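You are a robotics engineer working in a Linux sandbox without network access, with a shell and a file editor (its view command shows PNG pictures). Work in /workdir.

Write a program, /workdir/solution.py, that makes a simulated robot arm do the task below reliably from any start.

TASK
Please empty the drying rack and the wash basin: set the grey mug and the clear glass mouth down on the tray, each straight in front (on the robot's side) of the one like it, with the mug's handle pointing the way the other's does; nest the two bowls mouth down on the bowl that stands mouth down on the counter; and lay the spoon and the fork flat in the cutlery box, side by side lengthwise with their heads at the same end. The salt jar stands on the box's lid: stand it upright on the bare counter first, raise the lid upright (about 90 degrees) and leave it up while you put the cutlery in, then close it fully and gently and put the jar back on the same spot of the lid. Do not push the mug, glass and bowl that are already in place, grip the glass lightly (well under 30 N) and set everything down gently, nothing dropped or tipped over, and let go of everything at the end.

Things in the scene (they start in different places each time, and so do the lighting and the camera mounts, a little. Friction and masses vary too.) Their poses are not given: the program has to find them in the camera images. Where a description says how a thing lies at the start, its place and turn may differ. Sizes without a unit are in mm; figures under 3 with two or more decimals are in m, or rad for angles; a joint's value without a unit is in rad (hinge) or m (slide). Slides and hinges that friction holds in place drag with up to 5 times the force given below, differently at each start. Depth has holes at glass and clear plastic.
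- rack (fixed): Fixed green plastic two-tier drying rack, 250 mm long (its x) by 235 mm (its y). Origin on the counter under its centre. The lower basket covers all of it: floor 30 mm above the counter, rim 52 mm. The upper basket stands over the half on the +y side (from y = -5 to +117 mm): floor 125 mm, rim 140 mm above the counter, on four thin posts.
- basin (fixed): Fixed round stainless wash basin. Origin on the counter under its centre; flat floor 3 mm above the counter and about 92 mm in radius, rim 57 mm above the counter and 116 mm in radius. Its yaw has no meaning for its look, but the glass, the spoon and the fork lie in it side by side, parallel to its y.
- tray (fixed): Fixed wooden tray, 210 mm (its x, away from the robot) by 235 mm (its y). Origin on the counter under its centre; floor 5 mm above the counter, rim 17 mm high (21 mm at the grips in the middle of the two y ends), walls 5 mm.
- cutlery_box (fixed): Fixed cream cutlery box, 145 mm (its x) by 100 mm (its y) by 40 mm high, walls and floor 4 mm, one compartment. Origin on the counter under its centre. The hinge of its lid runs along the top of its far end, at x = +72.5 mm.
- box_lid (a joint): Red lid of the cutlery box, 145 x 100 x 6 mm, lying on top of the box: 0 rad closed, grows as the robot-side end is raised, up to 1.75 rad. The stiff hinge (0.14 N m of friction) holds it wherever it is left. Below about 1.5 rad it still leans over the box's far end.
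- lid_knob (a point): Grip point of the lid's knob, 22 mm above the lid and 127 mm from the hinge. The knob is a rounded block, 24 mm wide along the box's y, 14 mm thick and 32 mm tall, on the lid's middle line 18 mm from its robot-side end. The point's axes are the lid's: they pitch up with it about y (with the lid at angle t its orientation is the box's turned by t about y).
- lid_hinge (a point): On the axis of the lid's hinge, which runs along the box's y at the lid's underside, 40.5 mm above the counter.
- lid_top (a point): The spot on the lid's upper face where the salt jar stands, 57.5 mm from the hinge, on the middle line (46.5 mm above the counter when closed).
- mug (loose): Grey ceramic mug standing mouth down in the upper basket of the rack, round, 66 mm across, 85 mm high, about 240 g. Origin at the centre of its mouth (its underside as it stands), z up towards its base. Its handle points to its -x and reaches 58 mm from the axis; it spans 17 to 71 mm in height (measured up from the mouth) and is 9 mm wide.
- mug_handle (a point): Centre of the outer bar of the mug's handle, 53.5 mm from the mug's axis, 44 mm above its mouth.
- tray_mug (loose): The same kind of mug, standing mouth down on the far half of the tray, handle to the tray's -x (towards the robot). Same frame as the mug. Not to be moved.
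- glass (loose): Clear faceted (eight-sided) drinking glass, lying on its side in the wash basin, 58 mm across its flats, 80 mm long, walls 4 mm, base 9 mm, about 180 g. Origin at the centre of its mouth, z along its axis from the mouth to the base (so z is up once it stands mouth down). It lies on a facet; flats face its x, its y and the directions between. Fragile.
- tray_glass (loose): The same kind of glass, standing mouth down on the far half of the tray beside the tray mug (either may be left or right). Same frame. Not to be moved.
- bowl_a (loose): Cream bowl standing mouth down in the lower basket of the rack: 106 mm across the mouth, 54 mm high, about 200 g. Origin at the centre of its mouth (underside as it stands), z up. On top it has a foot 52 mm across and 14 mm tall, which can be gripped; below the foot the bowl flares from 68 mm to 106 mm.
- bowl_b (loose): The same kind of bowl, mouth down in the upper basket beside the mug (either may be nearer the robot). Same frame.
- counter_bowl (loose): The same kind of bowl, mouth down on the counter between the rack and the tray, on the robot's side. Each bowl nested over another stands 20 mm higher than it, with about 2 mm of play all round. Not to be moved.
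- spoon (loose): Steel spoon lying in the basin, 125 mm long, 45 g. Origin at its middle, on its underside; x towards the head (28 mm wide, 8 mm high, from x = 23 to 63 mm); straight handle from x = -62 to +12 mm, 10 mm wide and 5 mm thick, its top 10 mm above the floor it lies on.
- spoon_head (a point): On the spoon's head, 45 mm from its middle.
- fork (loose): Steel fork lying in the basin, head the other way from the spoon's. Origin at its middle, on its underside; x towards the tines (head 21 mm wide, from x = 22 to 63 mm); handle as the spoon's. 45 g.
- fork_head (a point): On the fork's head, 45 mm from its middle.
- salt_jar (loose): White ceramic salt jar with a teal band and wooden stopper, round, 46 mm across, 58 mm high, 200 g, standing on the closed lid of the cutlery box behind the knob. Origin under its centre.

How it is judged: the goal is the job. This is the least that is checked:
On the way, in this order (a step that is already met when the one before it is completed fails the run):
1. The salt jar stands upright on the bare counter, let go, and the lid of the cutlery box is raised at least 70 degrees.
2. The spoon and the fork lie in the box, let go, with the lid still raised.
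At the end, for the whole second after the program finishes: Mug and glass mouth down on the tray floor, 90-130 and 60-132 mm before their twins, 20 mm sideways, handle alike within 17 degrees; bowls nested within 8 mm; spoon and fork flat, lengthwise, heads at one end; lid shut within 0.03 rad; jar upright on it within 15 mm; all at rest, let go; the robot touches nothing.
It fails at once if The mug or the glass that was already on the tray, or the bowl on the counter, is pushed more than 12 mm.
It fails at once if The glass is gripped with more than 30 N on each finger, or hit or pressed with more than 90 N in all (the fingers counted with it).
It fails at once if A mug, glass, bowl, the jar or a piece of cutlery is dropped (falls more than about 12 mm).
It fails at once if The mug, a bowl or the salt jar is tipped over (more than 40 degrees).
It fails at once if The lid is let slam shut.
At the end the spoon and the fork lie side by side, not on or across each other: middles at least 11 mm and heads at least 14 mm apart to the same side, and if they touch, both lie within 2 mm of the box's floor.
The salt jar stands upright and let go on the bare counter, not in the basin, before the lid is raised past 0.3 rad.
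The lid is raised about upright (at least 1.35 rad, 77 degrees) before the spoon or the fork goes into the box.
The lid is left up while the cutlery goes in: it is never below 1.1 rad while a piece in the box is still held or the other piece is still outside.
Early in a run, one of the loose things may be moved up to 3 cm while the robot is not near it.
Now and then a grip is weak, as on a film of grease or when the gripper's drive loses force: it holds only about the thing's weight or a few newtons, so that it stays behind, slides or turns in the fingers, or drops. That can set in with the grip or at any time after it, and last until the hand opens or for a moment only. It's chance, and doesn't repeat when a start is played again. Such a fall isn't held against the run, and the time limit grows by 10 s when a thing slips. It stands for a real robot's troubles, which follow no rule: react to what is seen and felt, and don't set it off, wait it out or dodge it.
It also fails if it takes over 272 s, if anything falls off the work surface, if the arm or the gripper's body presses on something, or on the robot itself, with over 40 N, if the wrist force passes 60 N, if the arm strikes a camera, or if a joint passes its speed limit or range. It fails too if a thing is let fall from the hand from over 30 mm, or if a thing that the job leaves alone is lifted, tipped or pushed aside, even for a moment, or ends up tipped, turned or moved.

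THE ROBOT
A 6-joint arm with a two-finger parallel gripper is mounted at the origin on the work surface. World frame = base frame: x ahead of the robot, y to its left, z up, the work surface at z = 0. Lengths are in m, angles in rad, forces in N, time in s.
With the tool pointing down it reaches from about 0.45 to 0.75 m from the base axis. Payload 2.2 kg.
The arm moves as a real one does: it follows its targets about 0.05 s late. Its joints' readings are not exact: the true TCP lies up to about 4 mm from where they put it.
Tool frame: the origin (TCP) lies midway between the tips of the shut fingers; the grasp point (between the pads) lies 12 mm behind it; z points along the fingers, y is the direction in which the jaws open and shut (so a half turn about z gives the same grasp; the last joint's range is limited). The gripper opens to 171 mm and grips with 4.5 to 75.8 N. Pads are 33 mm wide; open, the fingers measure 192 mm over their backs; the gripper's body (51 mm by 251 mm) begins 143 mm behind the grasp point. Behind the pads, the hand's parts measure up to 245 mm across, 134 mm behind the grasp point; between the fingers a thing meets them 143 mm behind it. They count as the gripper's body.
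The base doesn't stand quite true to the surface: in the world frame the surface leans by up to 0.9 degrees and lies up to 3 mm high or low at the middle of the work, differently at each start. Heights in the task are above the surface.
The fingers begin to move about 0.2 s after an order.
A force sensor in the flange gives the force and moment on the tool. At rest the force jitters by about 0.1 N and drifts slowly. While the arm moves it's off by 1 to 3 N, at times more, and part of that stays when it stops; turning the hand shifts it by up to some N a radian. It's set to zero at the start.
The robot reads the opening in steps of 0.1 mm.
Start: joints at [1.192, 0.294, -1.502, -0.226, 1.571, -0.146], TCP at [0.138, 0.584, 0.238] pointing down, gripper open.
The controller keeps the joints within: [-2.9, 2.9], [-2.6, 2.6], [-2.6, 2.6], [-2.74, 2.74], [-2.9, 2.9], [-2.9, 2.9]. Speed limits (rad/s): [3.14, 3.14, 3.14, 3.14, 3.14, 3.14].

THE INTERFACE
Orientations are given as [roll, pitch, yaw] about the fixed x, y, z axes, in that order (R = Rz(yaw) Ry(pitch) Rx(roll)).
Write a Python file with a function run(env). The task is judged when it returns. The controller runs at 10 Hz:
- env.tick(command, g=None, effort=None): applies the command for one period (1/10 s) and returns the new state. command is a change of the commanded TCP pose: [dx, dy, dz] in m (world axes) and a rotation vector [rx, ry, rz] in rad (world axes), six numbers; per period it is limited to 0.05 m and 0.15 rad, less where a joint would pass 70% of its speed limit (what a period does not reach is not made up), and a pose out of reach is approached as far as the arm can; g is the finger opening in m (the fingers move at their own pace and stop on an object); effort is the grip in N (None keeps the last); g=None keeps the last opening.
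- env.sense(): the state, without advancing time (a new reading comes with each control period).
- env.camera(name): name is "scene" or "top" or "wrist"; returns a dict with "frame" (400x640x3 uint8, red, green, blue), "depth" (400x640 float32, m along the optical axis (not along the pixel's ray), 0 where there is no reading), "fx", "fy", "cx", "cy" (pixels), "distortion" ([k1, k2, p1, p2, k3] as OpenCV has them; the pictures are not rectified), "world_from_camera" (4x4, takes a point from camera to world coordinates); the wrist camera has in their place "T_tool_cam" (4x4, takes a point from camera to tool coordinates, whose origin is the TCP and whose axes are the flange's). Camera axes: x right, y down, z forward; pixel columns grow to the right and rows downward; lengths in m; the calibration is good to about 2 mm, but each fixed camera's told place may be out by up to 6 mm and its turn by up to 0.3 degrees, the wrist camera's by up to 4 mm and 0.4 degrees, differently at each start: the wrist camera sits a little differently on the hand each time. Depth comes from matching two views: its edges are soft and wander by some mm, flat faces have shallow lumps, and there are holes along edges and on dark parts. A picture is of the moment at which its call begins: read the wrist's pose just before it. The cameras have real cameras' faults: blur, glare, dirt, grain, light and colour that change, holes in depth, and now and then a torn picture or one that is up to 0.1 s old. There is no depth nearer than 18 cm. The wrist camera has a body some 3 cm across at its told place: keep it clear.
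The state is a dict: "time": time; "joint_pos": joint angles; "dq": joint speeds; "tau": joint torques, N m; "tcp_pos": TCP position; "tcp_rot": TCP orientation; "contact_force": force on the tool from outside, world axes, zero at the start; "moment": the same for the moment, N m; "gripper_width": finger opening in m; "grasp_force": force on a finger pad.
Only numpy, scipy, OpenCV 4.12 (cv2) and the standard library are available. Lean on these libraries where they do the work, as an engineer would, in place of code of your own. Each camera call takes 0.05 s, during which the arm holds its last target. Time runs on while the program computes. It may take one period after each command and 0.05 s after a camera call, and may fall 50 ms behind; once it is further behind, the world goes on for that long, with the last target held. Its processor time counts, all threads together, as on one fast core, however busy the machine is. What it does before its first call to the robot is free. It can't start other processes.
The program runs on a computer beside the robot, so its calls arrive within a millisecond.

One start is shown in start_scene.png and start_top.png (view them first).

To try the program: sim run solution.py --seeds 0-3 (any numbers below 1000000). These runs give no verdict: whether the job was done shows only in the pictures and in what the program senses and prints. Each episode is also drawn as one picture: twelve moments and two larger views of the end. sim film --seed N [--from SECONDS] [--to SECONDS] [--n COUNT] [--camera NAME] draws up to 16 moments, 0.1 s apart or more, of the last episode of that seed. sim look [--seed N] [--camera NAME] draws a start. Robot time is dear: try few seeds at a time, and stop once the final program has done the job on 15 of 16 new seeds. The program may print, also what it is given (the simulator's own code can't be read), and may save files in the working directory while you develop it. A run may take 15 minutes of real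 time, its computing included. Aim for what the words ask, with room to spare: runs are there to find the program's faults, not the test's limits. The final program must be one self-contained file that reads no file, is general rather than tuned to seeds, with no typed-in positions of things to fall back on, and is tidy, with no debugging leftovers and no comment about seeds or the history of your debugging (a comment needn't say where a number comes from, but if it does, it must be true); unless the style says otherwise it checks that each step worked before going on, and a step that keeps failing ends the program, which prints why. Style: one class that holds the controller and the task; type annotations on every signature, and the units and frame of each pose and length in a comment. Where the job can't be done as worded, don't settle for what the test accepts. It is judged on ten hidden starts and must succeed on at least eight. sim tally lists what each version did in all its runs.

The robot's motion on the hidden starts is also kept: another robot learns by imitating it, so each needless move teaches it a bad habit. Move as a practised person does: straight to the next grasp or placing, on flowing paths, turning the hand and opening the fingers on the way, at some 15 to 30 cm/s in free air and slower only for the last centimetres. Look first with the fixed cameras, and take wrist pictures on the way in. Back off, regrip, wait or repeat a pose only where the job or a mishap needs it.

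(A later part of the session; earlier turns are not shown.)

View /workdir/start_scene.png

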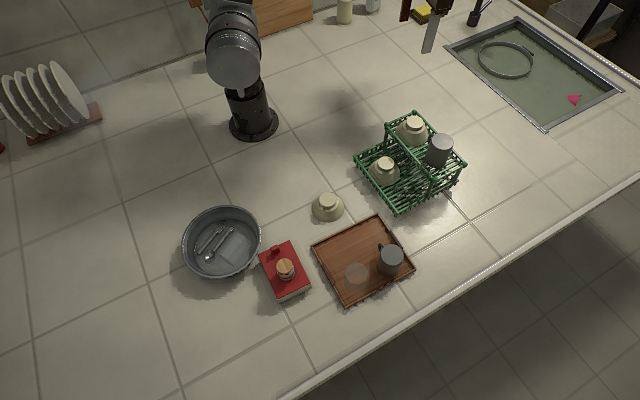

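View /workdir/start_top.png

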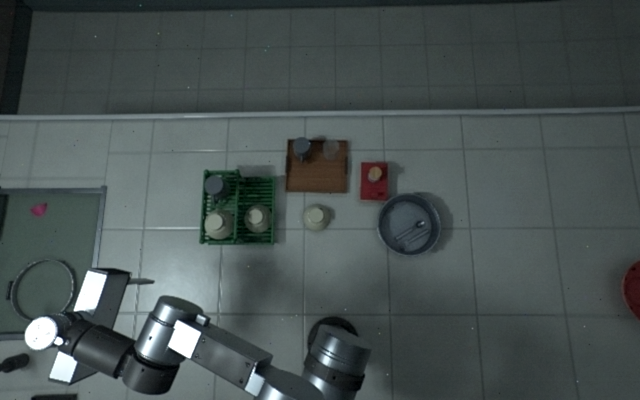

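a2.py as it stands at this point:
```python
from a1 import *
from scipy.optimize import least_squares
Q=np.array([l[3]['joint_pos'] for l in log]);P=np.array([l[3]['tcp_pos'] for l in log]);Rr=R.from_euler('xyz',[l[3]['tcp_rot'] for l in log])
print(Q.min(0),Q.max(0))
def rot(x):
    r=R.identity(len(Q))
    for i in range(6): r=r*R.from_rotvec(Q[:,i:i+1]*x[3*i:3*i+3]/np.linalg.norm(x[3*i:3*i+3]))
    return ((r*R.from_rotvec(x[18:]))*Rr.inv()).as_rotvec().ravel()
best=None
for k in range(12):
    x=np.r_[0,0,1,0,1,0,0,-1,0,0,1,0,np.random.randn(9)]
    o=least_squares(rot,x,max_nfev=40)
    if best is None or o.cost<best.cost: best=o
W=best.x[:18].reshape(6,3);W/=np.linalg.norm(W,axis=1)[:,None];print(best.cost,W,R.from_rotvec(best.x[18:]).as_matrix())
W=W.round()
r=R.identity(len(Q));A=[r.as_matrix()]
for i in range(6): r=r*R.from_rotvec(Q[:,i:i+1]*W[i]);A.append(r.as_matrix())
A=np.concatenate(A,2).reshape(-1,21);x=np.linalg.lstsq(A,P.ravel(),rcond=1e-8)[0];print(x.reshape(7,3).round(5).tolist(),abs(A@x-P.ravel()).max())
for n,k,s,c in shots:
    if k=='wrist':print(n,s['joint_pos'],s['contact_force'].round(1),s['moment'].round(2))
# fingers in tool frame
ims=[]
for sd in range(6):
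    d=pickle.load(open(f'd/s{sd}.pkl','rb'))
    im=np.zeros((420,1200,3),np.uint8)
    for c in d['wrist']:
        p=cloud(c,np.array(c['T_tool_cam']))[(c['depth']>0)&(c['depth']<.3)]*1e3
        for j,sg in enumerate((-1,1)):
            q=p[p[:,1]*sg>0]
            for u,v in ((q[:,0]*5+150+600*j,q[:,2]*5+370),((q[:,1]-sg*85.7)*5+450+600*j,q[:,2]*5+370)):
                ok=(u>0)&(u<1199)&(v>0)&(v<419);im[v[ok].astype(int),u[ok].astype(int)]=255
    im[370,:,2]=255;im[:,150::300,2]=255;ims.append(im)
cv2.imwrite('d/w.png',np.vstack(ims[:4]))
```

```bash
cd /workdir; cat > solution.py <<'E'
"""Empty the drying rack and the wash basin.

Units are m, rad, N and s. Unless a comment names another frame, everything is in the COUNTER frame: the
robot's base frame, tipped and shifted so that the counter is its plane z = 0.

    pose   [x, y, z, tx, ty, yaw] of the TCP: the tool points down with its x towards `yaw`, and is then
           tilted by the rotation vector (tx, ty, 0).
    place  [x, y, z, yaw] of a thing. Round things: middle of the top face (a mug's yaw is its handle's).
           Lying glass: its middle, yaw towards its base. Cutlery: middle of its underside, yaw towards its
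           head. Rack, basin, tray, box: the origin on the counter.
    view   one camera picture with its calibration, its camera's transform and its point cloud.
"""
from functools import partial
from typing import Any, Callable, Optional, Sequence

import cv2
import numpy as np
from scipy import ndimage
from scipy.optimize import least_squares
from scipy.spatial.transform import Rotation

Array = np.ndarray
View = dict[str, Any]
Finder = Callable[[View], Optional[Array]]

# Arm and hand (m, along the links; rad).
SHOULDER, UPPER_ARM, FOREARM, SIDE_OFFSET, WRIST_LINK, HAND = 0.31922, 0.31466, 0.28718, 0.08744, 0.22244, 0.31756
JOINT_RANGE = np.array([2.9, 2.6, 2.6, 2.74, 2.9, 2.9])
START_TARGET = np.array([0.138, 0.584, 0.238, 0.0, 0.0, 1.338])  # the controller's first target: pose, base frame
PAD_HALF, FINGER = 0.016, 0.0105  # m: half a finger's width (tool x) and its thickness (tool y)

# Motion.
PERIOD = 0.1  # s
CRUISE, LIFT, CREEP = 0.28, 0.14, 0.03  # m/s
ACCELERATION = 0.7  # m/s^2
JOINT_SPEED = 1.8  # rad/s
TURN_RADIUS = 0.19  # m of path that one rad of turning counts for
UP = np.array([0.0, 0.0, 1.0])

# Sizes of the things (m, in their own frames).
ROUND = {"mug": (0.033, 0.033, 0.085), "bowl": (0.026, 0.053, 0.054),  # top radius, widest radius, height
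         "jar": (0.022, 0.023, 0.058), "glass": (0.031, 0.031, 0.080)}
RACK_SIZE, TRAY_SIZE, BOX_SIZE = (0.250, 0.235), (0.210, 0.235), (0.145, 0.100)
LOWER_BASKET, UPPER_BASKET, TRAY_FLOOR, BASIN_FLOOR, BOX_FLOOR = 0.030, 0.125, 0.005, 0.003, 0.004
HINGE_X, HINGE_Z, LID_TOP, JAR_SPOT_X = 0.0725, 0.0405, 0.0465, 0.015
KNOB_REACH, KNOB_RISE = 0.127, 0.030  # from the hinge to where the knob turns in the pads: along and above the lid
GLASS_WIDTH, GLASS_LENGTH, NEST_STEP = 0.058, 0.080, 0.020
LID_OPEN = 1.58  # rad

# The square of counter that is mapped: middle (m), half its side (m) and cell size (m).
MAP_MIDDLE, MAP_HALF, MAP_CELL = np.array([0.5, 0.0]), 0.7, 0.004


def wrap(angle: Any) -> Any:
    """The same angle (rad) within -pi to pi."""
    return (angle + np.pi) % (2 * np.pi) - np.pi


def heading(yaw: float) -> Array:
    """The level unit vector towards `yaw` (rad)."""
    return np.array([np.cos(yaw), np.sin(yaw), 0.0])


def from_local(place: Array, points: Any) -> Array:
    """Points (m) from the frame of a place to the counter frame."""
    return np.asarray(points) @ np.array([heading(place[3]), heading(place[3] + np.pi / 2), UP]) + place[:3]


def to_local(place: Array, points: Array) -> Array:
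    """Points (m) from the counter frame to the frame of a place."""
    return (points - place[:3]) @ np.array([heading(place[3]), heading(place[3] + np.pi / 2), UP]).T


def make_pose(point: Array, yaw: float, tilt: float = 0.0, lean: float = 0.0) -> Array:
    """The pose at `point` (m) whose hand leans by `tilt` (rad) towards the heading `lean` (rad)."""
    return np.array([*point[:3], -tilt * np.sin(lean), tilt * np.cos(lean), yaw])


def shifted(pose: Array, offset: Array) -> Array:
    """A pose moved by `offset` (m)."""
    return pose + np.array([*offset, 0.0, 0.0, 0.0])


def attitude(poses: Array) -> Array:
    """The tool's rotation matrix for a pose, or for each of many."""
    half = poses[..., 5] / 2
    down = Rotation.from_quat(np.stack([np.cos(half), np.sin(half), 0 * half, 0 * half], -1))
    return (Rotation.from_rotvec(poses[..., 3:] * [1, 1, 0]) * down).as_matrix()


def ring(radius: float, z: float, count: int = 16) -> Array:
    """Points (m) of a level circle about the z axis."""
    angles = (np.arange(count) + 0.5) * 2 * np.pi / count
    return np.column_stack([radius * np.cos(angles), radius * np.sin(angles), np.full(count, z)])


def glass_corners(place: Array) -> Array:
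    """The sixteen corners (m) of the glass lying at a place."""
    ends = [ring(GLASS_WIDTH / 2 / np.cos(np.pi / 8), side * GLASS_LENGTH / 2, 8) for side in (-1, 1)]
    return from_local(place, np.vstack(ends)[:, [2, 0, 1]])


def robust_solve(matrix: Array, values: Array, scale: float, start: Array) -> Array:
    """Linear least squares that discounts residuals much beyond `scale` (in the unit of `values`)."""
    solution = start
    for spread in (4 * scale, 2 * scale, scale, scale, scale):
        weights = 1 / (1 + ((matrix @ solution - values) / spread) ** 2)
        solution = np.linalg.lstsq(matrix * weights[:, None], values * weights, rcond=None)[0]
    return solution


def fit_plane(points: Array, about: Array, scale: float) -> Array:
    """[dz/dx, dz/dy, z at `about`] of the plane on which most points (m) lie within about `scale` (m)."""
    points = points[::len(points) // 2000 + 1]
    matrix = np.column_stack([points[:, :2] - about[:2], np.ones(len(points))])
    return robust_solve(matrix, points[:, 2], scale, np.array([0.0, 0.0, np.median(points[:, 2])]))


def levelling(plane: Array) -> Array:
    """The 4x4 transform (m) that takes a plane, given about the map's middle in the base frame, to z = 0."""
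    transform = np.eye(4)
    transform[:3, :3] = Rotation.from_rotvec([-plane[1], plane[0], 0.0]).as_matrix()
    transform[:3, 3] = [*MAP_MIDDLE, 0.0] - transform[:3, :3] @ [*MAP_MIDDLE, plane[2]]
    return transform


def height_grid(points: Array, middle: Array, half: float, cell: float) -> Array:
    """Greatest height (m) of the points in each cell of a square, indexed [x, y]; -1 where there is none."""
    count = int(round(2 * half / cell)) + 1
    index = np.rint((points[:, :2] - middle[:2] + half) / cell).astype(int)
    inside = ((index >= 0) & (index < count)).all(1)
    grid = np.full(count * count, -1.0, np.float32)
    np.maximum.at(grid, index[inside] @ [count, 1], points[inside, 2].astype(np.float32))
    grid = grid.reshape(count, count)
    return np.where(grid > -1, grid, cv2.morphologyEx(grid, cv2.MORPH_CLOSE, np.ones((3, 3))))


def offsets(half: float, cell: float) -> Array:
    """[x, y, 0] (m) of each cell of a square grid from the grid's middle, indexed [x, y]."""
    steps = np.arange(int(round(2 * half / cell)) + 1) * cell - half
    x, y = np.meshgrid(steps, steps, indexing="ij")
    return np.dstack([x, y, 0 * x])


def match_bar(image: Array, cell: float, size: Sequence[float], bias: Array) -> tuple[float, tuple, float]:
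    """Score, grid index and yaw (rad) of the best bright bar of `size` (m) between dark flanks."""
    kernel_cells = offsets(cell * round(0.06 / cell), cell)
    best = (-np.inf, (0, 0), 0.0)
    for yaw in np.arange(0.0, np.pi, np.pi / 30):
        along, across = abs(kernel_cells @ heading(yaw)), abs(kernel_cells @ heading(yaw + np.pi / 2))
        bar = (along < size[0] / 2) & (across < size[1] / 2)
        flanks = (along < size[0] / 2) & (across < size[1] / 2 + 0.008) & ~bar
        score = cv2.filter2D(image, -1, bar / bar.sum() - flanks / flanks.sum(), borderType=cv2.BORDER_CONSTANT)
        score = score + bias
        if score.max() > best[0]:
            best = (float(score.max()), np.unravel_index(score.argmax(), score.shape), yaw)
    return best


class DishRobot:
    """Sees the scene, moves the arm and does the job. A step that goes wrong raises RuntimeError."""

    def __init__(self, env: Any) -> None:
        self.env = env
        self.state: dict[str, Any] = env.sense()
        self.counter_from_base = np.eye(4)  # m
        self.pose = START_TARGET.copy()  # the commanded pose
        self.speed = 0.0  # m/s at which the last path ended
        self.opening = float(self.state["gripper_width"])  # m, commanded
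        self.effort = 15.0  # N, commanded
        self.rays: dict[str, Array] = {}  # per camera: each pixel's ray at unit depth, camera frame
        self.mounts: dict[str, Array] = {}  # per fixed camera: 4x4 from camera to counter frame (m)
        self.wrist_shift = np.zeros(3)  # m, tool frame: correction of the wrist camera's told place
        self.things: dict[str, Array] = {}  # last known place of each thing
        self.box_seen: dict[str, Array] = {}  # the box's place as each fixed camera has it
        self.clutter = np.zeros((1, 1), np.float32)  # m: map of the heights seen at the start
        self.lid_angle = 0.0  # rad
        self.held: Optional[str] = None
        self.held_width = 0.0  # m: opening on the held thing
        self.load = np.zeros((0, 3))  # m, tool frame: outline of the held thing
        self.head_yaw: Optional[float] = None  # rad: where the heads in the cutlery box point

    # ------------------------------------------------------------------ kinematics and clearance

    def in_base(self, poses: Array) -> tuple[Array, Array]:
        """Positions (m) and rotation matrices of poses, in the base frame."""
        turn, origin = self.counter_from_base[:3, :3], self.counter_from_base[:3, 3]
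        return (poses[..., :3] - origin) @ turn, turn.T @ attitude(poses)

    def joints(self, poses: Array) -> tuple[Array, Array]:
        """Joint angles (rad) for poses, and how far (rad) each stays from the arm's limits (< 0: beyond)."""
        position, axes = self.in_base(poses)
        wrist = position - HAND * axes[..., 2]
        radius = np.maximum(np.hypot(wrist[..., 0], wrist[..., 1]), SIDE_OFFSET)
        q1 = np.arctan2(wrist[..., 1], wrist[..., 0]) - np.arcsin(SIDE_OFFSET / radius)
        cos, sin = np.cos(q1)[..., None], np.sin(q1)[..., None]
        ahead, side = cos * axes[..., 0, :] + sin * axes[..., 1, :], cos * axes[..., 1, :] - sin * axes[..., 0, :]
        pitch = np.arctan2(-axes[..., 2, 2], ahead[..., 2])
        out = np.sqrt(radius ** 2 - SIDE_OFFSET ** 2) - WRIST_LINK * np.sin(pitch)
        up = wrist[..., 2] - WRIST_LINK * np.cos(pitch) - SHOULDER
        bend = np.arccos(np.clip((out ** 2 + up ** 2 - UPPER_ARM ** 2 - FOREARM ** 2)
                                 / (2 * UPPER_ARM * FOREARM), -1, 1))
        q2 = np.arctan2(out, up) - np.arctan2(FOREARM * np.sin(bend), UPPER_ARM + FOREARM * np.cos(bend))
        q5 = np.arccos(np.clip(-side[..., 2], -1, 1))
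        q = np.stack([q1, q2, -bend, pitch - q2 - bend, q5, np.arctan2(-side[..., 0], -side[..., 1])], -1)
        stretched, aligned, near_column = bend - 0.3, np.sin(q5) - 0.3, 5 * (out - 0.15)
        return q, np.minimum.reduce([(JOINT_RANGE - 0.04 - abs(q)).min(-1), stretched, aligned, near_column])

    def unwound(self, poses: Array) -> Array:
        """The same poses with the whole turns of yaw that the last joint's range gives them."""
        q = self.joints(poses)[0]
        result = poses.copy()
        result[..., 5] = q[..., 0] - q[..., 5] + wrap(poses[..., 5] - q[..., 0] + q[..., 5])
        return result

    def obstacle_map(self, margin: float, without: Optional[str]) -> Array:
        """Heights (m) of all known things but one over the map, each widened by `margin` (m)."""
        shapes = []
        corners = np.sign(ring(1.0, 0.0, 4)) / 2
        for name, place in self.things.items():
            kind = name.split()[-1]
            if name == without:
                continue
            if name == "lying glass":
                shapes.append((place[2] + GLASS_WIDTH / 2, glass_corners(place)))
                continue
            if kind in ROUND:
                parts = [ring(ROUND[kind][1], 0.0)] + [corners * [0.03, 0.01, 0] + [0.043, 0, -0.014]] * (kind == "mug")
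            elif kind == "rack":
                parts = [corners * [*RACK_SIZE, 0] + 0.052 * UP, corners * [0.255, 0.128, 0] + [0, 0.056, 0.148]]
            elif kind == "box":
                knob = to_local(place, self.knob_point(self.lid_angle))
                cos, sin = BOX_SIZE[0] * np.cos(self.lid_angle), BOX_SIZE[0] * np.sin(self.lid_angle)
                parts = [corners * [*BOX_SIZE, 0] + LID_TOP * UP, corners * 0.024 + knob + 0.009 * UP,
                         corners * [abs(cos) + 0.006, BOX_SIZE[1], 0] + [HINGE_X - cos / 2, 0, LID_TOP + sin]]
            else:
                parts = [{"tray": corners * [*TRAY_SIZE, 0] + 0.02 * UP, "basin": ring(0.118, 0.057),
                          "piece": corners * [0.125, 0.028, 0] + 0.01 * UP}[kind]]
            shapes += [(place[2] + part[0, 2], from_local(place, part)) for part in parts]
        heights = np.zeros(self.clutter.shape, np.float32)
        for top, outline in (shapes[i] for i in np.argsort([shape[0] for shape in shapes])):
            cells = np.rint((outline[:, :2] - MAP_MIDDLE + MAP_HALF) / MAP_CELL).astype(np.int32)
            cv2.fillConvexPoly(heights, cv2.convexHull(cells[:, ::-1].copy()), float(top))
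        size = 2 * int(round(margin / MAP_CELL)) + 1
        return cv2.dilate(heights, cv2.getStructuringElement(cv2.MORPH_ELLIPSE, (size, size)))

    @staticmethod
    def hand_outline(opening: float, skip: float = 0.0) -> Array:
        """Points (m, tool frame) on the fingers (but for `skip` m at the tips), body, camera and wrist."""
        blocks = [((-PAD_HALF, PAD_HALF), np.outer((-1, 1), (opening / 2, opening / 2 + FINGER)),
                   -np.arange(skip, 0.14, 0.025)),
                  ((-0.026, 0.026), np.linspace(-0.126, 0.126, 9), (-0.146, -0.2, -0.26)),
                  ((0.06, 0.104), (-0.044, 0.0), (-0.216, -0.26)),
                  ((-0.04, 0.04), (-0.04, 0.04), (-0.3, -0.37))]
        return np.vstack([np.stack(np.meshgrid(*block), -1).reshape(-1, 3) for block in blocks])

    @staticmethod
    def headroom(poses: Array, outline: Array, heights: Array) -> tuple[Array, Array]:
        """Height (m) over the map of each outline point (tool frame) at each pose, and the points (m)."""
        points = outline @ attitude(poses).transpose(0, 2, 1) + poses[:, None, :3]
        cells = np.clip(np.rint((points[..., :2] - MAP_MIDDLE + MAP_HALF) / MAP_CELL), 0, len(heights) - 1).astype(int)
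        return points[..., 2] - heights[cells[..., 0], cells[..., 1]], points

    def arch(self, start: Array, goal: Array, outline: Array, heights: Array, back: Array = UP) -> Optional[Array]:
        """The lowest clear arch of poses that leaves `start` upwards and comes to `goal` from the side `back`."""
        u = np.linspace(0.0, 1.0, 61)[:, None]
        lifts = np.array([0.025, 0.06, 0.1, 0.16, 0.24, 0.34])
        pairs = np.stack(np.meshgrid(lifts, lifts), -1).reshape(-1, 2)
        slope = np.clip([goal[2] - start[2], start[2] - goal[2]], 0.0, None)
        natural = 0.02 + 0.1 * np.linalg.norm(goal[:2] - start[:2]) + slope / 2
        best, most_room = None, 0.006
        for rise, fall in pairs[np.argsort(((pairs - natural) ** 2).sum(1))]:
            path = ((1 - u) ** 3 * start + 3 * u * (1 - u) ** 2 * shifted(start, rise * UP)
                    + 3 * u ** 2 * (1 - u) * shifted(goal, fall * back) + u ** 3 * goal)
            if self.joints(path)[1].min() < 0:
                continue
            room, points = self.headroom(path[::2], outline, heights)
            for end in (points[0], points[-1]):  # straight above where it starts or ends, a point is clear
                above = points[..., 2] > end[:, 2] - 0.001
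                room[above & (np.linalg.norm((points - end)[..., :2], axis=2) < 0.022)] = 1.0
            if room.min() > 0.018:
                return path
            if room.min() > most_room:
                best, most_room = path, room.min()
        return best

    # ------------------------------------------------------------------ motion

    def tool_transform(self) -> Array:
        """The measured 4x4 transform (m) from the tool frame to the counter frame."""
        tool = np.eye(4)
        tool[:3, :3] = Rotation.from_euler("xyz", self.state["tcp_rot"]).as_matrix()
        tool[:3, 3] = self.state["tcp_pos"]
        return self.counter_from_base @ tool

    def tick(self, pose: Optional[Array] = None) -> None:
        """Command a pose (or the last one again) for one period, and notice if the held thing is lost."""
        pose = self.pose if pose is None else pose
        (before, after), (turn_before, turn_after) = self.in_base(np.array([self.pose, pose]))
        turn = Rotation.from_matrix(turn_after @ turn_before.T).as_rotvec()
        self.state = self.env.tick(np.r_[after - before, turn], self.opening, self.effort)
        self.pose = pose.copy()
        if self.held and self.state["gripper_width"] < 0.6 * self.held_width:
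            name, self.held, self.speed = self.held, None, 0.0
            raise RuntimeError(f"the {name} slipped out of the fingers")

    def timed(self, path: Array, speed: Any, end_speed: float) -> Array:
        """One pose per period along a path, within `speed` (m/s, one or one per pose) and the arm's limits."""
        steps = np.diff(path, axis=0) * np.repeat([1.0, TURN_RADIUS], 3)
        lengths = np.linalg.norm(steps, axis=1) + 1e-9
        q, margin = self.joints(path)
        if margin.min() < -0.03:
            raise RuntimeError("the pose is out of the arm's reach")
        bends = np.linalg.norm(np.diff(steps / lengths[:, None], axis=0), axis=1) / lengths[1:]
        v = np.broadcast_to(speed, len(path)).astype(float)
        v[1:] = np.minimum(v[1:], JOINT_SPEED * lengths / (abs(np.diff(q, axis=0)).max(1) + 1e-12))
        v[1:-1] = np.minimum(v[1:-1], np.sqrt(1.5 * ACCELERATION / (bends + 1e-9)) + CREEP)
        v[0], v[-1] = max(self.speed, 0.01), max(end_speed, 0.005)
        for i, length in enumerate(lengths):
            v[i + 1] = min(v[i + 1], np.sqrt(v[i] ** 2 + 2 * ACCELERATION * length))
        for i in reversed(range(len(lengths))):
            v[i] = min(v[i], np.sqrt(v[i + 1] ** 2 + 2 * ACCELERATION * lengths[i]))
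        times = np.r_[0.0, np.cumsum(2 * lengths / (v[1:] + v[:-1]))]
        ticks = np.linspace(0.0, times[-1], int(np.ceil(times[-1] / PERIOD)) + 1)[1:]
        self.speed = end_speed
        return np.column_stack([np.interp(ticks, times, column) for column in path.T])

    def force(self) -> Array:
        """The force (N, base frame) on the tool."""
        return np.array(self.state["contact_force"])

    def rise(self, height: float) -> None:
        """Go straight up by `height` (m), ending in motion so that the next path flows on."""
        for pose in self.timed(np.linspace(self.pose, shifted(self.pose, height * UP), 12), LIFT, LIFT):
            self.tick(pose)

    def travel(self, goal: Array, back: Array = UP, end_speed: float = CREEP,
               watch: Optional[Callable[[], None]] = None) -> None:
        """Arch over the things to a pose, arriving from the side `back` at `end_speed` (m/s)."""
        outline = self.hand_outline(max(self.opening, self.state["gripper_width"]))
        outline = np.vstack([outline, self.load]) if self.held else outline
        path = self.arch(self.pose, self.unwound(goal), outline, self.obstacle_map(0.012, self.held), back)
        if path is None:
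            raise RuntimeError("there is no clear path")
        for pose in self.timed(path, CRUISE, end_speed):
            self.tick(pose)
            if watch:
                watch()

    def descend(self, goal: Array, speed: float, end_speed: float = 0.0) -> bool:
        """Go down to a nearby pose at `speed` (m/s), lining up first. False if something stops the hand."""
        change = self.unwound(goal) - self.pose
        axis = attitude(goal)[:, 2] if not self.held else UP
        along = shifted(np.zeros(6), axis * (change[:3] @ axis))
        u = np.linspace(0.0, 1.0, 25)[:, None]
        path = self.pose + u * along + np.sin(np.minimum(u / 0.55, 1.0) * np.pi / 2) ** 2 * (change - along)
        left = np.linalg.norm(path[:, :3] - goal[:3], axis=1)
        free = self.force()[2]
        for pose in self.timed(path, np.minimum(speed, CREEP + 3.5 * left), end_speed):
            self.tick(pose)
            if self.force()[2] - free > 9.0:
                self.speed = 0.0
                return False
        return True

    def touch_down(self, lowest: float) -> bool:
        """Sink slowly until the held thing is borne from below. False if the TCP gets to z = `lowest` (m) first."""
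        readings = [self.force()[2]]
        self.speed = 0.0
        while self.pose[2] > lowest:
            self.tick(shifted(self.pose, -0.0013 * UP))
            if self.force()[2] - np.median(readings) > 3.5:
                return True
            readings.append(self.force()[2])
        return False

    def grip(self, name: str, width: float, effort: float, outline: Array) -> None:
        """Close with `effort` (N) on a thing `width` (m) wide, whose outline (m) then moves with the hand."""
        self.opening, self.effort = 0.0, effort
        for count in range(15):
            before = self.state["gripper_width"]
            self.tick()
            if count >= 2 and abs(self.state["gripper_width"] - before) < 0.0006:
                break
        self.held_width = self.state["gripper_width"]
        if abs(self.held_width - width) > 0.006:
            raise RuntimeError(f"the fingers closed to {self.held_width * 1000:.0f} mm on the {name}")
        self.held = name
        self.load = (outline - self.pose[:3]) @ attitude(self.pose)

    def let_go(self, opening: float) -> None:
        """Open the fingers to `opening` (m) and wait until they are clear of what they held."""
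        self.held, self.opening = None, opening
        clear = (self.state["gripper_width"] + opening) / 2
        for _ in range(12):
            self.tick()
            if self.state["gripper_width"] >= min(clear, opening - 0.002):
                break

    # ------------------------------------------------------------------ cameras

    def view(self, name: str, pictures: int = 1) -> View:
        """A view from a camera; with three pictures (of a still scene), their median depth."""
        self.state = self.env.sense()
        view = dict(self.env.camera(name))
        if pictures == 3:
            a, b, c = view["depth"], self.env.camera(name)["depth"], self.env.camera(name)["depth"]
            view["depth"] = np.maximum(np.minimum(a, b), np.minimum(np.maximum(a, b), c))
        view["lens"] = np.array([[view["fx"], 0, view["cx"]], [0, view["fy"], view["cy"]], [0, 0, 1]])
        view["distortion"] = np.array(view["distortion"], float)
        if name not in self.rays:
            pixels = np.dstack(np.indices(view["depth"].shape, np.float32)[::-1])
            flat = cv2.undistortPoints(pixels.reshape(-1, 1, 2), view["lens"], view["distortion"])
            self.rays[name] = np.dstack([flat.reshape(pixels.shape), np.ones(pixels.shape[:2], np.float32)])
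        view["cloud"], view["valid"] = self.rays[name] * view["depth"][..., None], view["depth"] > 0
        view["camera"] = np.eye(4)
        if name != "wrist":
            return self.moved(view, self.mounts.get(name, np.array(view["world_from_camera"])))
        mount = np.array(view["T_tool_cam"], float)
        mount[:3, 3] += self.wrist_shift
        view["in_tool"] = cv2.transform(view["cloud"], mount[:3])
        x, y, z = cv2.split(view["in_tool"])
        aside = abs(y) - self.state["gripper_width"] / 2
        view["fingers"] = view["valid"] & (abs(x) < 0.024) & (z < 0.006) & (aside > -0.005) & (aside < 0.02)
        view["valid"] &= cv2.dilate(view["fingers"].view(np.uint8), np.ones((5, 5))) == 0
        return self.moved(view, self.tool_transform() @ mount)

    @staticmethod
    def moved(view: View, transform: Array) -> View:
        """A view taken to another frame by a 4x4 transform (m)."""
        return {**view, "camera": transform @ view["camera"], "cloud": cv2.transform(view["cloud"], transform[:3])}

    @staticmethod
    def project(view: View, points: Array) -> Array:
        """Pixels [column, row] of points (m)."""
        local = (points.reshape(-1, 3) - view["camera"][:3, 3]) @ view["camera"][:3, :3]
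        pixels = cv2.projectPoints(local, np.zeros(3), np.zeros(3), view["lens"], view["distortion"])[0]
        return np.clip(pixels, -1e4, 1e4).reshape(*points.shape[:-1], 2).astype(np.float32)

    def sample(self, view: View, image: Array, points: Array) -> Array:
        """An image's values where a two-dimensional array of points (m) appears in it."""
        return cv2.remap(image.astype(np.float32, copy=False), self.project(view, points), None, cv2.INTER_LINEAR)

    @staticmethod
    def points_near(view: View, middle: Array, half: float, mask: Any = True) -> Array:
        """A view's points (m) over the square that reaches `half` (m) from `middle`."""
        cloud = view["cloud"]
        inside = cv2.inRange(cloud, (middle[0] - half, middle[1] - half, -0.04),
                             (middle[0] + half, middle[1] + half, 0.23))
        return cloud[(inside > 0) & view["valid"] & mask]

    @staticmethod
    def tints(view: View) -> tuple[Array, Array]:
        """Per pixel, the log ratios red to green and green to blue, counted from the bare counter's colour."""
        red, green, blue = cv2.split(cv2.log(cv2.blur(view["frame"], (3, 3)).astype(np.float32) + 8))
        counter = (view["valid"] & (abs(view["cloud"][..., 2]) < 0.012))[::6, ::6]
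        warm, leafy = red - green, green - blue
        return warm - np.median(warm[::6, ::6][counter]), leafy - np.median(leafy[::6, ::6][counter])

    def look(self, find: Finder, name: str) -> Array:
        """Find a place in wrist pictures while creeping on towards it, until two of them agree."""
        found: list[Array] = []
        for _ in range(6):
            place = find(self.view("wrist"))
            if place is not None:
                for other in found:
                    turn = wrap(other[3] - place[3])
                    if np.linalg.norm(place[:2] - other[:2]) < 0.003 and abs(turn) < 0.1:
                        # On the way down, a late picture makes things seem lower than they are.
                        return np.array([*(place[:2] + other[:2]) / 2, max(place[2], other[2]), place[3] + turn / 2])
                found.append(place)
            self.tick(shifted(self.pose, CREEP * PERIOD * attitude(self.pose)[:, 2]))
        raise RuntimeError(f"the wrist camera does not find the {name}")

    def confirm(self, find: Finder, complaint: str) -> Array:
        """What a finder gives for the first of a few wrist pictures in which it finds anything."""
        for _ in range(3):
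            found = find(self.view("wrist"))
            if found is not None:
                return found
            self.tick(shifted(self.pose, 0.006 * UP))
        raise RuntimeError(complaint)

    # ------------------------------------------------------------------ finding things

    def find_round(self, kind: str, near: Array, reach: float, slack: float, view: View) -> Optional[Array]:
        """Place of a mug, bowl or jar whose flat top is within `reach` (m) of `near`, and `slack` (m) in height."""
        radius, close = ROUND[kind][0], "fingers" in view
        cell, rough = (0.002, 0.003) if close else (0.004, 0.006)
        half = cell * round((reach + 0.065) / cell)
        points = self.points_near(view, near, half)
        grid, cells = height_grid(points, near, half, cell), offsets(half, cell)
        known = (grid > -1).astype(np.float32)
        distance = np.linalg.norm(offsets(0.048, cell), axis=2)
        inner, outer = distance < radius - 0.007, abs(distance - radius - 0.008) < 0.004
        cover, mean, square, around_cover, around = (
            cv2.filter2D(known * grid ** power, -1, area / area.sum())
            for area, power in ((inner, 0), (inner, 1), (inner, 2), (outer, 0), (outer, 1)))
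        mean, square, around = mean / (cover + 1e-6), square / (cover + 1e-6), around / (around_cover + 1e-6)
        step = mean - around
        score = np.minimum(step, 0.016) + 0.02 * step - 2 * np.sqrt(abs(square - mean ** 2))
        score[(cover < 0.5) | (abs(mean - near[2]) > slack) | (np.linalg.norm(cells, axis=2) > reach)] = 0
        for _ in range(3):
            index = np.unravel_index(score.argmax(), score.shape)
            if score[index] < 0.004:
                break
            score[np.linalg.norm(cells - cells[index], axis=2) < radius] = 0
            middle = near[:2] + cells[index][:2]
            apart = np.linalg.norm(points[:, :2] - middle, axis=1)
            plane = fit_plane(points[apart < radius - 0.006], middle, rough) if close else np.r_[0, 0, mean[index]]
            above = points[:, 2] - (points[:, :2] - middle) @ plane[:2] - plane[2]
            face = height_grid(points[(abs(above) < rough) & (apart < radius + 0.012)], middle, 0.048, cell) > -1
            face = ndimage.binary_opening(ndimage.binary_fill_holes(face))
            if face.sum() < 20:
                continue
            spots = offsets(0.048, cell)[face][:, :2]
            radii = 2 * np.sqrt(np.linalg.eigvalsh(np.cov(spots.T)))
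            if abs(radii - radius).max() > (0.0032 if close else 0.007):
                continue
            place = np.array([*(middle + spots.mean(0)), plane[2] + spots.mean(0) @ plane[:2], 0.0])
            if kind == "mug":
                handle = self.find_handle(place, points)
                if handle is None and close:
                    continue
                place[3] = np.nan if handle is None else handle
            return place
        return None

    @staticmethod
    def find_handle(mug: Array, points: Array) -> Optional[float]:
        """Heading (rad) of the handle of the mug at a place, from the points (m) around it."""
        local = points - mug[:3]
        local = local[(abs(np.hypot(local[:, 0], local[:, 1]) - 0.051) < 0.01) & (abs(local[:, 2] + 0.024) < 0.016)]
        if len(local) < 4:
            return None
        angles = np.arctan2(local[:, 1], local[:, 0])[::len(local) // 300 + 1]
        apart = wrap(angles[None] - angles[:, None])
        best = (abs(apart) < 0.2).sum(1).argmax()
        return float(angles[best] + apart[best][abs(apart[best]) < 0.3].mean())

    def find_patch(self, views: Sequence[View], masks: Sequence[Array], name: str) -> Array:
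        """Rough place of the largest patch of masked points in reach, its yaw within an eighth turn of ahead."""
        points = np.vstack([self.points_near(view, MAP_MIDDLE, MAP_HALF, mask) for view, mask in zip(views, masks)])
        cells = offsets(MAP_HALF, MAP_CELL)[..., :2] + MAP_MIDDLE
        patch = (height_grid(points, MAP_MIDDLE, MAP_HALF, MAP_CELL) > -1) & (cells[..., 0] > 0.25)
        labels, count = ndimage.label(ndimage.binary_opening(patch & (np.linalg.norm(cells, axis=2) < 0.9),
                                                             np.ones((3, 3))))
        if not count:
            raise RuntimeError(f"the {name} is not in sight")
        middle, _, degrees = cv2.minAreaRect(cells[labels == np.bincount(labels[labels > 0]).argmax()].astype("f4"))
        return np.array([*middle, 0.0, wrap(4 * np.radians(degrees)) / 4])

    def fit_slab(self, place: Array, size: Sequence[float], levels: Sequence[float], view: View) -> Optional[Array]:
        """Refine the place of a reddish slab of `size` (m), between two heights (m), on its edges in colour."""
        redness = view["frame"][..., 0].astype(np.float32) - view["frame"][..., 1]
        normals = np.repeat([[1.0, 0, 0], [0, 1, 0], [-1, 0, 0], [0, -1, 0]], 14, axis=0)
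        rim = (normals + np.cross(UP, normals) * np.tile(np.linspace(-0.85, 0.85, 14), 4)[:, None]) * [*size, 0] / 2
        facing = ((to_local(place, view["camera"][:3, 3]) - rim) * normals).sum(1) > 0
        rim[:, 2] = np.where(facing, *levels)
        steps = np.arange(-0.018, 0.018, 0.0005)
        profiles = self.sample(view, redness, from_local(place, rim[:, None] + steps[:, None] * normals[:, None]))
        fall = -ndimage.gaussian_filter1d(profiles, 3.0, axis=1, order=1)
        errors = steps[fall.argmax(1)]
        matrix = np.column_stack([normals[:, :2], np.cross(rim, normals)[:, 2], np.ones(len(rim))])
        fix = robust_solve(matrix, errors, 0.0015, np.zeros(4))
        if np.mean(abs(matrix @ fix - errors) < 0.003) < 0.5 or abs(fix[3]) > 0.004:
            return None
        return np.array([*from_local(place, [fix[0], fix[1], 0.0]), place[3] + fix[2]])

    def find_box(self, view: View) -> Optional[Array]:
        """Place of the shut box in a wrist view."""
        box = self.things["box"].copy()
        local = to_local(box, self.points_near(view, box, 0.09))
        lid = local[(abs(local - LID_TOP * UP) < [0.062, 0.04, 0.012]).all(1)]
        if len(lid) < 300:
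            return None
        box[2] += np.median(lid[:, 2]) - LID_TOP
        return self.fit_slab(box, BOX_SIZE, (HINGE_Z, LID_TOP), view)

    def find_lid_angle(self, views: Sequence[View]) -> float:
        """The lid's angle (rad), from the red points on either side of the knob."""
        box = self.things["box"]
        points = np.vstack([self.points_near(view, box, 0.14, self.tints(view)[0] > 0.45) for view in views])
        local = to_local(box, points) - [HINGE_X, 0.0, HINGE_Z]
        reach = np.hypot(local[:, 0], local[:, 2])
        face = (abs(abs(local[:, 1]) - 0.03) < 0.013) & (reach > 0.05) & (reach < 0.14)
        if face.sum() < 20:
            raise RuntimeError("the lid is not in sight")
        return float(np.median(np.arctan2(local[face, 2], -local[face, 0]) - (LID_TOP - HINGE_Z) / reach[face]))

    def hole_grid(self, views: Sequence[View], middle: Array, half: float) -> tuple[Array, Array]:
        """Share of the views with no depth at each point of a level grid about `middle`, and the points (m)."""
        points = offsets(half, MAP_CELL) + middle[:3]
        return np.mean([self.sample(view, view["depth"] == 0, points) for view in views], axis=0), points

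    def find_standing_glass(self, views: Sequence[View], near: Array, reach: float) -> Optional[Array]:
        """Place of a glass that stands on the tray within `reach` (m) of `near`, from its hole in the depth."""
        holes, points = self.hole_grid(views, np.array([*near[:2], TRAY_FLOOR + GLASS_LENGTH / 2]), reach + 0.06)
        score = cv2.GaussianBlur(holes, (0, 0), 0.022 / MAP_CELL)
        score[np.linalg.norm(points[..., :2] - near[:2], axis=2) > reach] = 0
        if score.max() < 0.55:
            return None
        return np.array([*points[score > 0.93 * score.max()].mean(0)[:2], TRAY_FLOOR + GLASS_LENGTH, 0.0])

    def fit_lying_glass(self, place: Array, *views: View) -> Optional[Array]:
        """Refine the place of the lying glass so that its outline fits the hole in each view's depth."""
        fields = []
        for view in views:
            hole = cv2.medianBlur((view["depth"] == 0).view(np.uint8), 3)
            outside, inside = (cv2.distanceTransform(side, cv2.DIST_L2, 3) for side in (1 - hole, hole))
            fields.append(outside - inside + hole - 0.5)
        edges = []
        for view in views:
            hull = cv2.convexHull(self.project(view, glass_corners(place)), returnPoints=False).ravel()
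            corners = glass_corners(np.zeros(4))[np.r_[hull, hull[0]]]
            way = np.r_[0.0, np.cumsum(np.linalg.norm(np.diff(corners, axis=0), axis=1))]
            edges.append(np.column_stack([np.interp(np.linspace(0, way[-1], 60), way, c) for c in corners.T]))

        def misfit(fix: Array) -> Array:
            """Pixels by which the outline misses, after a change of x and y (cm) and yaw (0.2 rad)."""
            trial = place + [0.01 * fix[0], 0.01 * fix[1], 0.0, 0.2 * fix[2]]
            return np.concatenate([
                ndimage.map_coordinates(field, self.project(view, from_local(trial, edge)).T[::-1], order=1, cval=9)
                for view, field, edge in zip(views, fields, edges)]).astype(float)

        def slopes(fix: Array) -> Array:
            """Jacobian of the misfit, over steps of about a pixel."""
            return np.column_stack([(misfit(fix + step) - misfit(fix - step)) / 0.2 for step in 0.1 * np.eye(3)])

        fit = least_squares(misfit, np.zeros(3), slopes, loss="cauchy", f_scale=1.5, max_nfev=15, xtol=1e-3)
        if np.mean(abs(fit.fun) < 2.5) < 0.65:
            return None
        return place + [0.01 * fit.x[0], 0.01 * fit.x[1], 0.0, 0.2 * fit.x[2]]

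    def mouth_evidence(self, place: Array, view: View) -> float:
        """Area (m^2) of a view that speaks for (+) or against (-) the lying glass's base being where its place
        has it: the lowest wall gives depth where it is seen through the mouth, and nowhere else."""
        cell, total = 0.002, 0.0
        wall = offsets(0.036, cell)[:, 14:23] - 0.025 * UP
        depth_there = self.sample(view, view["valid"], from_local(place, wall))
        eye = to_local(place, view["camera"][:3, 3])
        for side in (-1, 1):
            if side * eye[0] > GLASS_LENGTH / 2:
                exits = wall + (eye - wall) * (side * GLASS_LENGTH / 2 - wall[..., :1]) / (eye[0] - wall[..., :1])
                through = np.hypot(exits[..., 1], exits[..., 2]) < 0.023
                total -= side * (depth_there[through] - 0.3).sum() * cell ** 2
        return total

    def find_lying_glass(self, views: Sequence[View], near: Array, reach: float) -> Optional[Array]:
        """Place of the glass that lies within `reach` (m) of `near`, from the fixed cameras."""
        holes, points = self.hole_grid(views, np.array([*near[:2], BASIN_FLOOR + GLASS_WIDTH / 2]), reach + 0.06)
        barred = np.linalg.norm(points[..., :2] - near[:2], axis=2) > reach
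        barred |= np.linalg.norm(points[..., :2] - self.things["tray glass"][:2], axis=2) < 0.045
        score, index, yaw = match_bar(holes, MAP_CELL, (GLASS_LENGTH + 0.01, GLASS_WIDTH + 0.004), -1.0 * barred)
        fits = [(self.fit_lying_glass(np.r_[points[index], yaw], view), view) for view in views]
        fits = [(place, view) for place, view in fits if place is not None]
        if score < 0.3 or not fits:
            return None
        backwards = sum(self.mouth_evidence(place, view) for place, view in fits) < 0
        return np.mean([place for place, _ in fits], axis=0) + [0.0, 0.0, 0.0, np.pi * backwards]

    def find_piece(self, near: Array, reach: float, view: View) -> Optional[Array]:
        """Place of the spoon or fork that lies nearest to `near`, within `reach` (m), in a wrist view."""
        cell = 0.002
        half = cell * round((reach + 0.08) / cell)
        points = self.points_near(view, near, half).astype(float)
        low = points[(points[:, 2] < 0.025) & (np.linalg.norm(points[:, :2] - near[:2], axis=1) < reach + 0.03)]
        if len(low) < 500:
            return None
        floor = fit_plane(low, near, 0.001)
        points[:, 2] -= (points[:, :2] - near[:2]) @ floor[:2] + floor[2]
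        grid, cells = height_grid(points[points[:, 2] < 0.06], near, half, cell), offsets(half, cell)
        walls = cv2.dilate(cv2.medianBlur(grid, 3), cv2.getStructuringElement(cv2.MORPH_ELLIPSE, (7, 7))) > 0.02
        away = np.linalg.norm(cells, axis=2)
        score, index, yaw = match_bar(np.clip(grid, 0, 0.01) * ~walls * 100, cell, (0.076, 0.01),
                                      -3 * away - (away > reach + 0.025))
        if score + 3 * away[index] < 0.45:
            return None
        cell_of = np.clip(np.rint((points[:, :2] - near[:2] + half) / cell).astype(int), 0, len(grid) - 1)
        points = points[~walls[cell_of[:, 0], cell_of[:, 1]] & (points[:, 2] < 0.02)]
        place = np.array([*(near[:2] + cells[index][:2]), 0.0, yaw])
        for _ in range(2):
            x, y, z = to_local(place, points).T
            handle = (abs(x) < 0.034) & (abs(y) < 0.009) & (z > 0.006)
            slope, side = np.polyfit(x[handle], y[handle], 1)
            place = np.array([*from_local(place, [0.0, side, 0.0]), place[3] + slope])
        x, y, z = to_local(place, points).T
        beyond = [np.clip(z[(abs(sign * x - 0.064) < 0.012) & (abs(y) < 0.011)] - 0.001, 0, 0.004).sum()
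                  for sign in (1, -1)]
        if beyond[1] > beyond[0]:
            place[3], x = place[3] + np.pi, -x
        ridge = np.sort(x[(abs(y) < 0.003) & (z > 0.0055) & (x < 0.0) & (x > -0.07)])
        beside = z[(abs(x) < 0.04) & (abs(abs(y) - 0.014) < 0.004)]
        if len(ridge) < 30 or len(beside) < 30:
            return None
        gaps = np.flatnonzero(np.diff(ridge) > 0.002)
        tail = ridge[gaps[-1] + 1 if len(gaps) else 0]
        middle = from_local(place, [tail + 0.0625, 0.0, 0.0])
        middle[2] = (middle[:2] - near[:2]) @ floor[:2] + floor[2] + np.median(beside)
        return np.array([*middle, wrap(place[3])])

    # ------------------------------------------------------------------ surveying with the fixed cameras

    def fixed_views(self) -> list[View]:
        """A fresh view from each fixed camera."""
        return [self.view(name) for name in self.mounts]

    def spot_round(self, kind: str, views: Sequence[View], near: Array, reach: float,
                   slack: float = 0.01) -> Optional[Array]:
        """Mean place of a mug, bowl or jar over the fixed views that show it (see `find_round`)."""
        places = [place for view in views if (place := self.find_round(kind, near, reach, slack, view)) is not None]
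        if not places:
            return None
        places = np.array([place for place in places if np.linalg.norm(place[:3] - places[0][:3]) < 0.025])
        return np.array([*places[:, :3].mean(0), np.angle(np.nansum(np.exp(1j * places[:, 3])))])

    def note(self, name: str, place: Optional[Array]) -> Array:
        """Keep the place of a thing that has to be found."""
        if place is None:
            raise RuntimeError(f"the fixed cameras do not find the {name}")
        self.things[name] = place
        return place

    def calibrate_wrist(self) -> None:
        """Correct the wrist camera's told place by where it sees the fingers."""
        self.wrist_shift = np.zeros(3)
        view = self.view("wrist", 3)
        x, y, z = view["in_tool"][(view["depth"] > 0) & (view["depth"] < 0.28)].T
        aside = y - self.state["gripper_width"] / 2
        pad = (abs(x) < 0.009) & (abs(aside) < 0.008)
        if pad.sum() < 200:
            raise RuntimeError("the wrist camera does not see the fingers")
        face = np.median(aside[pad & (z > -0.04)])
        front = np.median(x[(abs(aside - face - 0.005) < 0.002) & (abs(z + 0.035) < 0.025) & (x > 0.008)])
        tip = np.percentile(z[pad & (abs(aside - face) < 0.0015) & (z > -0.03)], 98)
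        self.wrist_shift = np.clip([0.0152 - front, -face, -0.002 - tip], -0.006, 0.006)

    def survey(self) -> None:
        """Level the fixed cameras on the counter and find everything but the cutlery."""
        self.mounts.clear()
        self.calibrate_wrist()
        names, views, planes = ("scene", "top"), [], []
        for name in names:
            view = self.view(name, 3)
            planes.append(fit_plane(self.points_near(view, MAP_MIDDLE, 0.55), MAP_MIDDLE, 0.003))
            views.append(self.moved(view, levelling(planes[-1])))
        self.counter_from_base = levelling(np.mean(planes, axis=0))
        tilt = Rotation.from_matrix(self.counter_from_base[:3, :3]).as_rotvec()[:2]
        self.pose = np.array([*(self.counter_from_base @ [*START_TARGET[:3], 1])[:3], *tilt, START_TARGET[5]])

        looks = [(*self.tints(view), view["cloud"][..., 2]) for view in views]
        box = self.find_patch(views, [(warm > 0.5) & (abs(z - LID_TOP) < 0.012) for warm, _, z in looks], "box")
        for name, view in zip(names, views):
            self.box_seen[name] = self.note("box", self.fit_slab(box, BOX_SIZE, (HINGE_Z, LID_TOP), view))
        box = self.note("box", np.mean(list(self.box_seen.values()), axis=0))
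        for i, name in enumerate(names):  # make the two cameras agree about the box
            shift = np.eye(4)
            shift[:2, 3] = (box - self.box_seen[name])[:2]
            views[i] = self.moved(views[i], shift)
            self.mounts[name] = views[i]["camera"]

        tray = self.find_patch(views, [(warm > 0.2) & (z < 0.025) for warm, _, z in looks], "tray")
        fits = [fit for view in views if (fit := self.fit_slab(tray, TRAY_SIZE, (0.002, 0.017), view)) is not None]
        tray = self.note("tray", np.mean(fits, axis=0) if fits else None)
        rack = self.note("rack", self.find_patch(
            views, [(warm < -0.2) & (leafy > 0.08) & (z > 0.015) for warm, leafy, z in looks], "rack"))
        grids = [height_grid(self.points_near(view, MAP_MIDDLE, MAP_HALF), MAP_MIDDLE, MAP_HALF, MAP_CELL)
                 for view in views]
        self.clutter = cv2.medianBlur(np.maximum(*grids), 3)
        distance = np.linalg.norm(offsets(0.14, MAP_CELL), axis=2)
        rim, beside = abs(distance - 0.111) < 0.006, abs(abs(distance - 0.108) - 0.022) < 0.004
        score = cv2.filter2D((abs(self.clutter - 0.05) < 0.015).astype(np.float32), -1,
                             rim / rim.sum() - beside / beside.sum())
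        middle = offsets(MAP_HALF, MAP_CELL)[score > 0.9 * score.max()].mean(0)[:2] + MAP_MIDDLE
        basin = self.note("basin", np.array([*middle, 0.0, 0.0]) if score.max() > 0.4 else None)

        bowl, mug = ROUND["bowl"][2], ROUND["mug"][2]
        between = (from_local(rack, [-0.11, -0.12, bowl]) + from_local(tray, [-0.2, 0.0, bowl])) / 2
        for name, near, reach in (("upper bowl", from_local(rack, [0, 0.056, UPPER_BASKET + bowl]), 0.12),
                                  ("lower bowl", from_local(rack, [0, -0.06, LOWER_BASKET + bowl]), 0.1),
                                  ("counter bowl", between, 0.18),
                                  ("mug", from_local(rack, [0, 0.056, UPPER_BASKET + mug]), 0.12),
                                  ("tray mug", from_local(tray, [0.05, 0, TRAY_FLOOR + mug]), 0.11)):
            self.note(name, self.spot_round(name.split()[-1], views, near, reach))
        self.note("tray glass", self.find_standing_glass(views, from_local(tray, [0.05, 0, 0]), 0.11))
        self.note("lying glass", self.find_lying_glass(views, basin, 0.08))

    #TASK


def run(env: Any) -> None:
    """Do the job."""
    cv2.setNumThreads(1)
    DishRobot(env).work()
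E
cat > off.py <<'E'
import pickle,time,numpy as np,cv2,sys
from solution import *
np.set_printoptions(precision=3,suppress=True,linewidth=200); cv2.setNumThreads(1)
class Fake:
    def __init__(s,d): s.d=d;s.i=0
    def sense(s): return s.d['s']
    def camera(s,n): s.i+=1; return s.d[n][s.i%len(s.d[n])]
def load(sd):
    r=DishRobot(Fake(pickle.load(open(f'd/s{sd}.pkl','rb')))); r.survey(); return r
if __name__=='__main__':
  ims=[]
  for sd in range(20):
    t=time.process_time()
    try: r=load(sd)
    except RuntimeError as e: print(sd,e);continue
    t=time.process_time()-t;T=r.things;V=r.fixed_views();g=T['lying glass']
    L=lambda a,b:(to_local(T[a],T[b][:3])[:2]*1e3).round().astype(int)
    print(sd,'%.2f'%t,(r.wrist_shift*1e3).round(1),'box',T['box'][[0,1,3]],'tm',L('tray','tray mug'),'%.2f'%wrap(T['tray mug'][3]-T['tray'][3]-np.pi),'tg',L('tray','tray glass'),'lb',L('rack','lower bowl'),'ub',L('rack','upper bowl'),'m',L('rack','mug'),'%.1f'%T['mug'][3],'g',L('lying glass','basin'),'%.2f'%wrap(g[3]),[round(r.mouth_evidence(g,v)*1e6) for v in V])
    v=V[0];P=offsets(.55,.002)[::-1,::-1][125:400]+[.5,0,.03];im=r.sample(v,v['frame'][...,::-1],P).astype(np.uint8)
    H=r.obstacle_map(0,None);H2=cv2.resize(H[::-1,::-1],None,fx=2,fy=2,interpolation=0)[76+125:76+400,76:76+551]
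    im[cv2.morphologyEx(H2,cv2.MORPH_GRADIENT,np.ones((2,2)))>0]=(0,255,255)
    px=lambda p:(int((.55-p[1])/.002),int((.8-p[0])/.002))
    cv2.arrowedLine(im,px(g[:3]-.04*heading(g[3])),px(g[:3]+.04*heading(g[3])),(0,0,255),1);cv2.putText(im,str(sd),(5,20),0,.7,(0,0,255),2);ims.append(im)
  ims+=[ims[0]*0]*(-len(ims)%4)
  cv2.imwrite('d/w.png',np.vstack([np.hstack(ims[i:i+4]) for i in range(0,len(ims),4)]))
E
OMP_NUM_THREADS=1 python3 off.py
```

View /workdir/d/w.png

```text
0 0.38 [ 0.7 -0.8  0.6] box [ 0.58  -0.193 -0.053] tm [56 53] -0.07 tg [ 51 -57] lb [ 30 -56] ub [59 58] m [-60  55] -2.8 g [  0 -39] 3.01 [242, 14]
Traceback (most recent call last):
  File "/workdir/off.py", line 20, in <module>
    H=r.obstacle_map(0,None);H2=cv2.resize(H[::-1,::-1],None,fx=2,fy=2,interpolation=0)[76+125:76+400,76:76+551]
  File "/workdir/solution.py", line 232, in obstacle_map
    knob = to_local(place, self.knob_point(self.lid_angle))
                           ^^^^^^^^^^^^^^^
AttributeError: 'DishRobot' object has no attribute 'knob_point'
```

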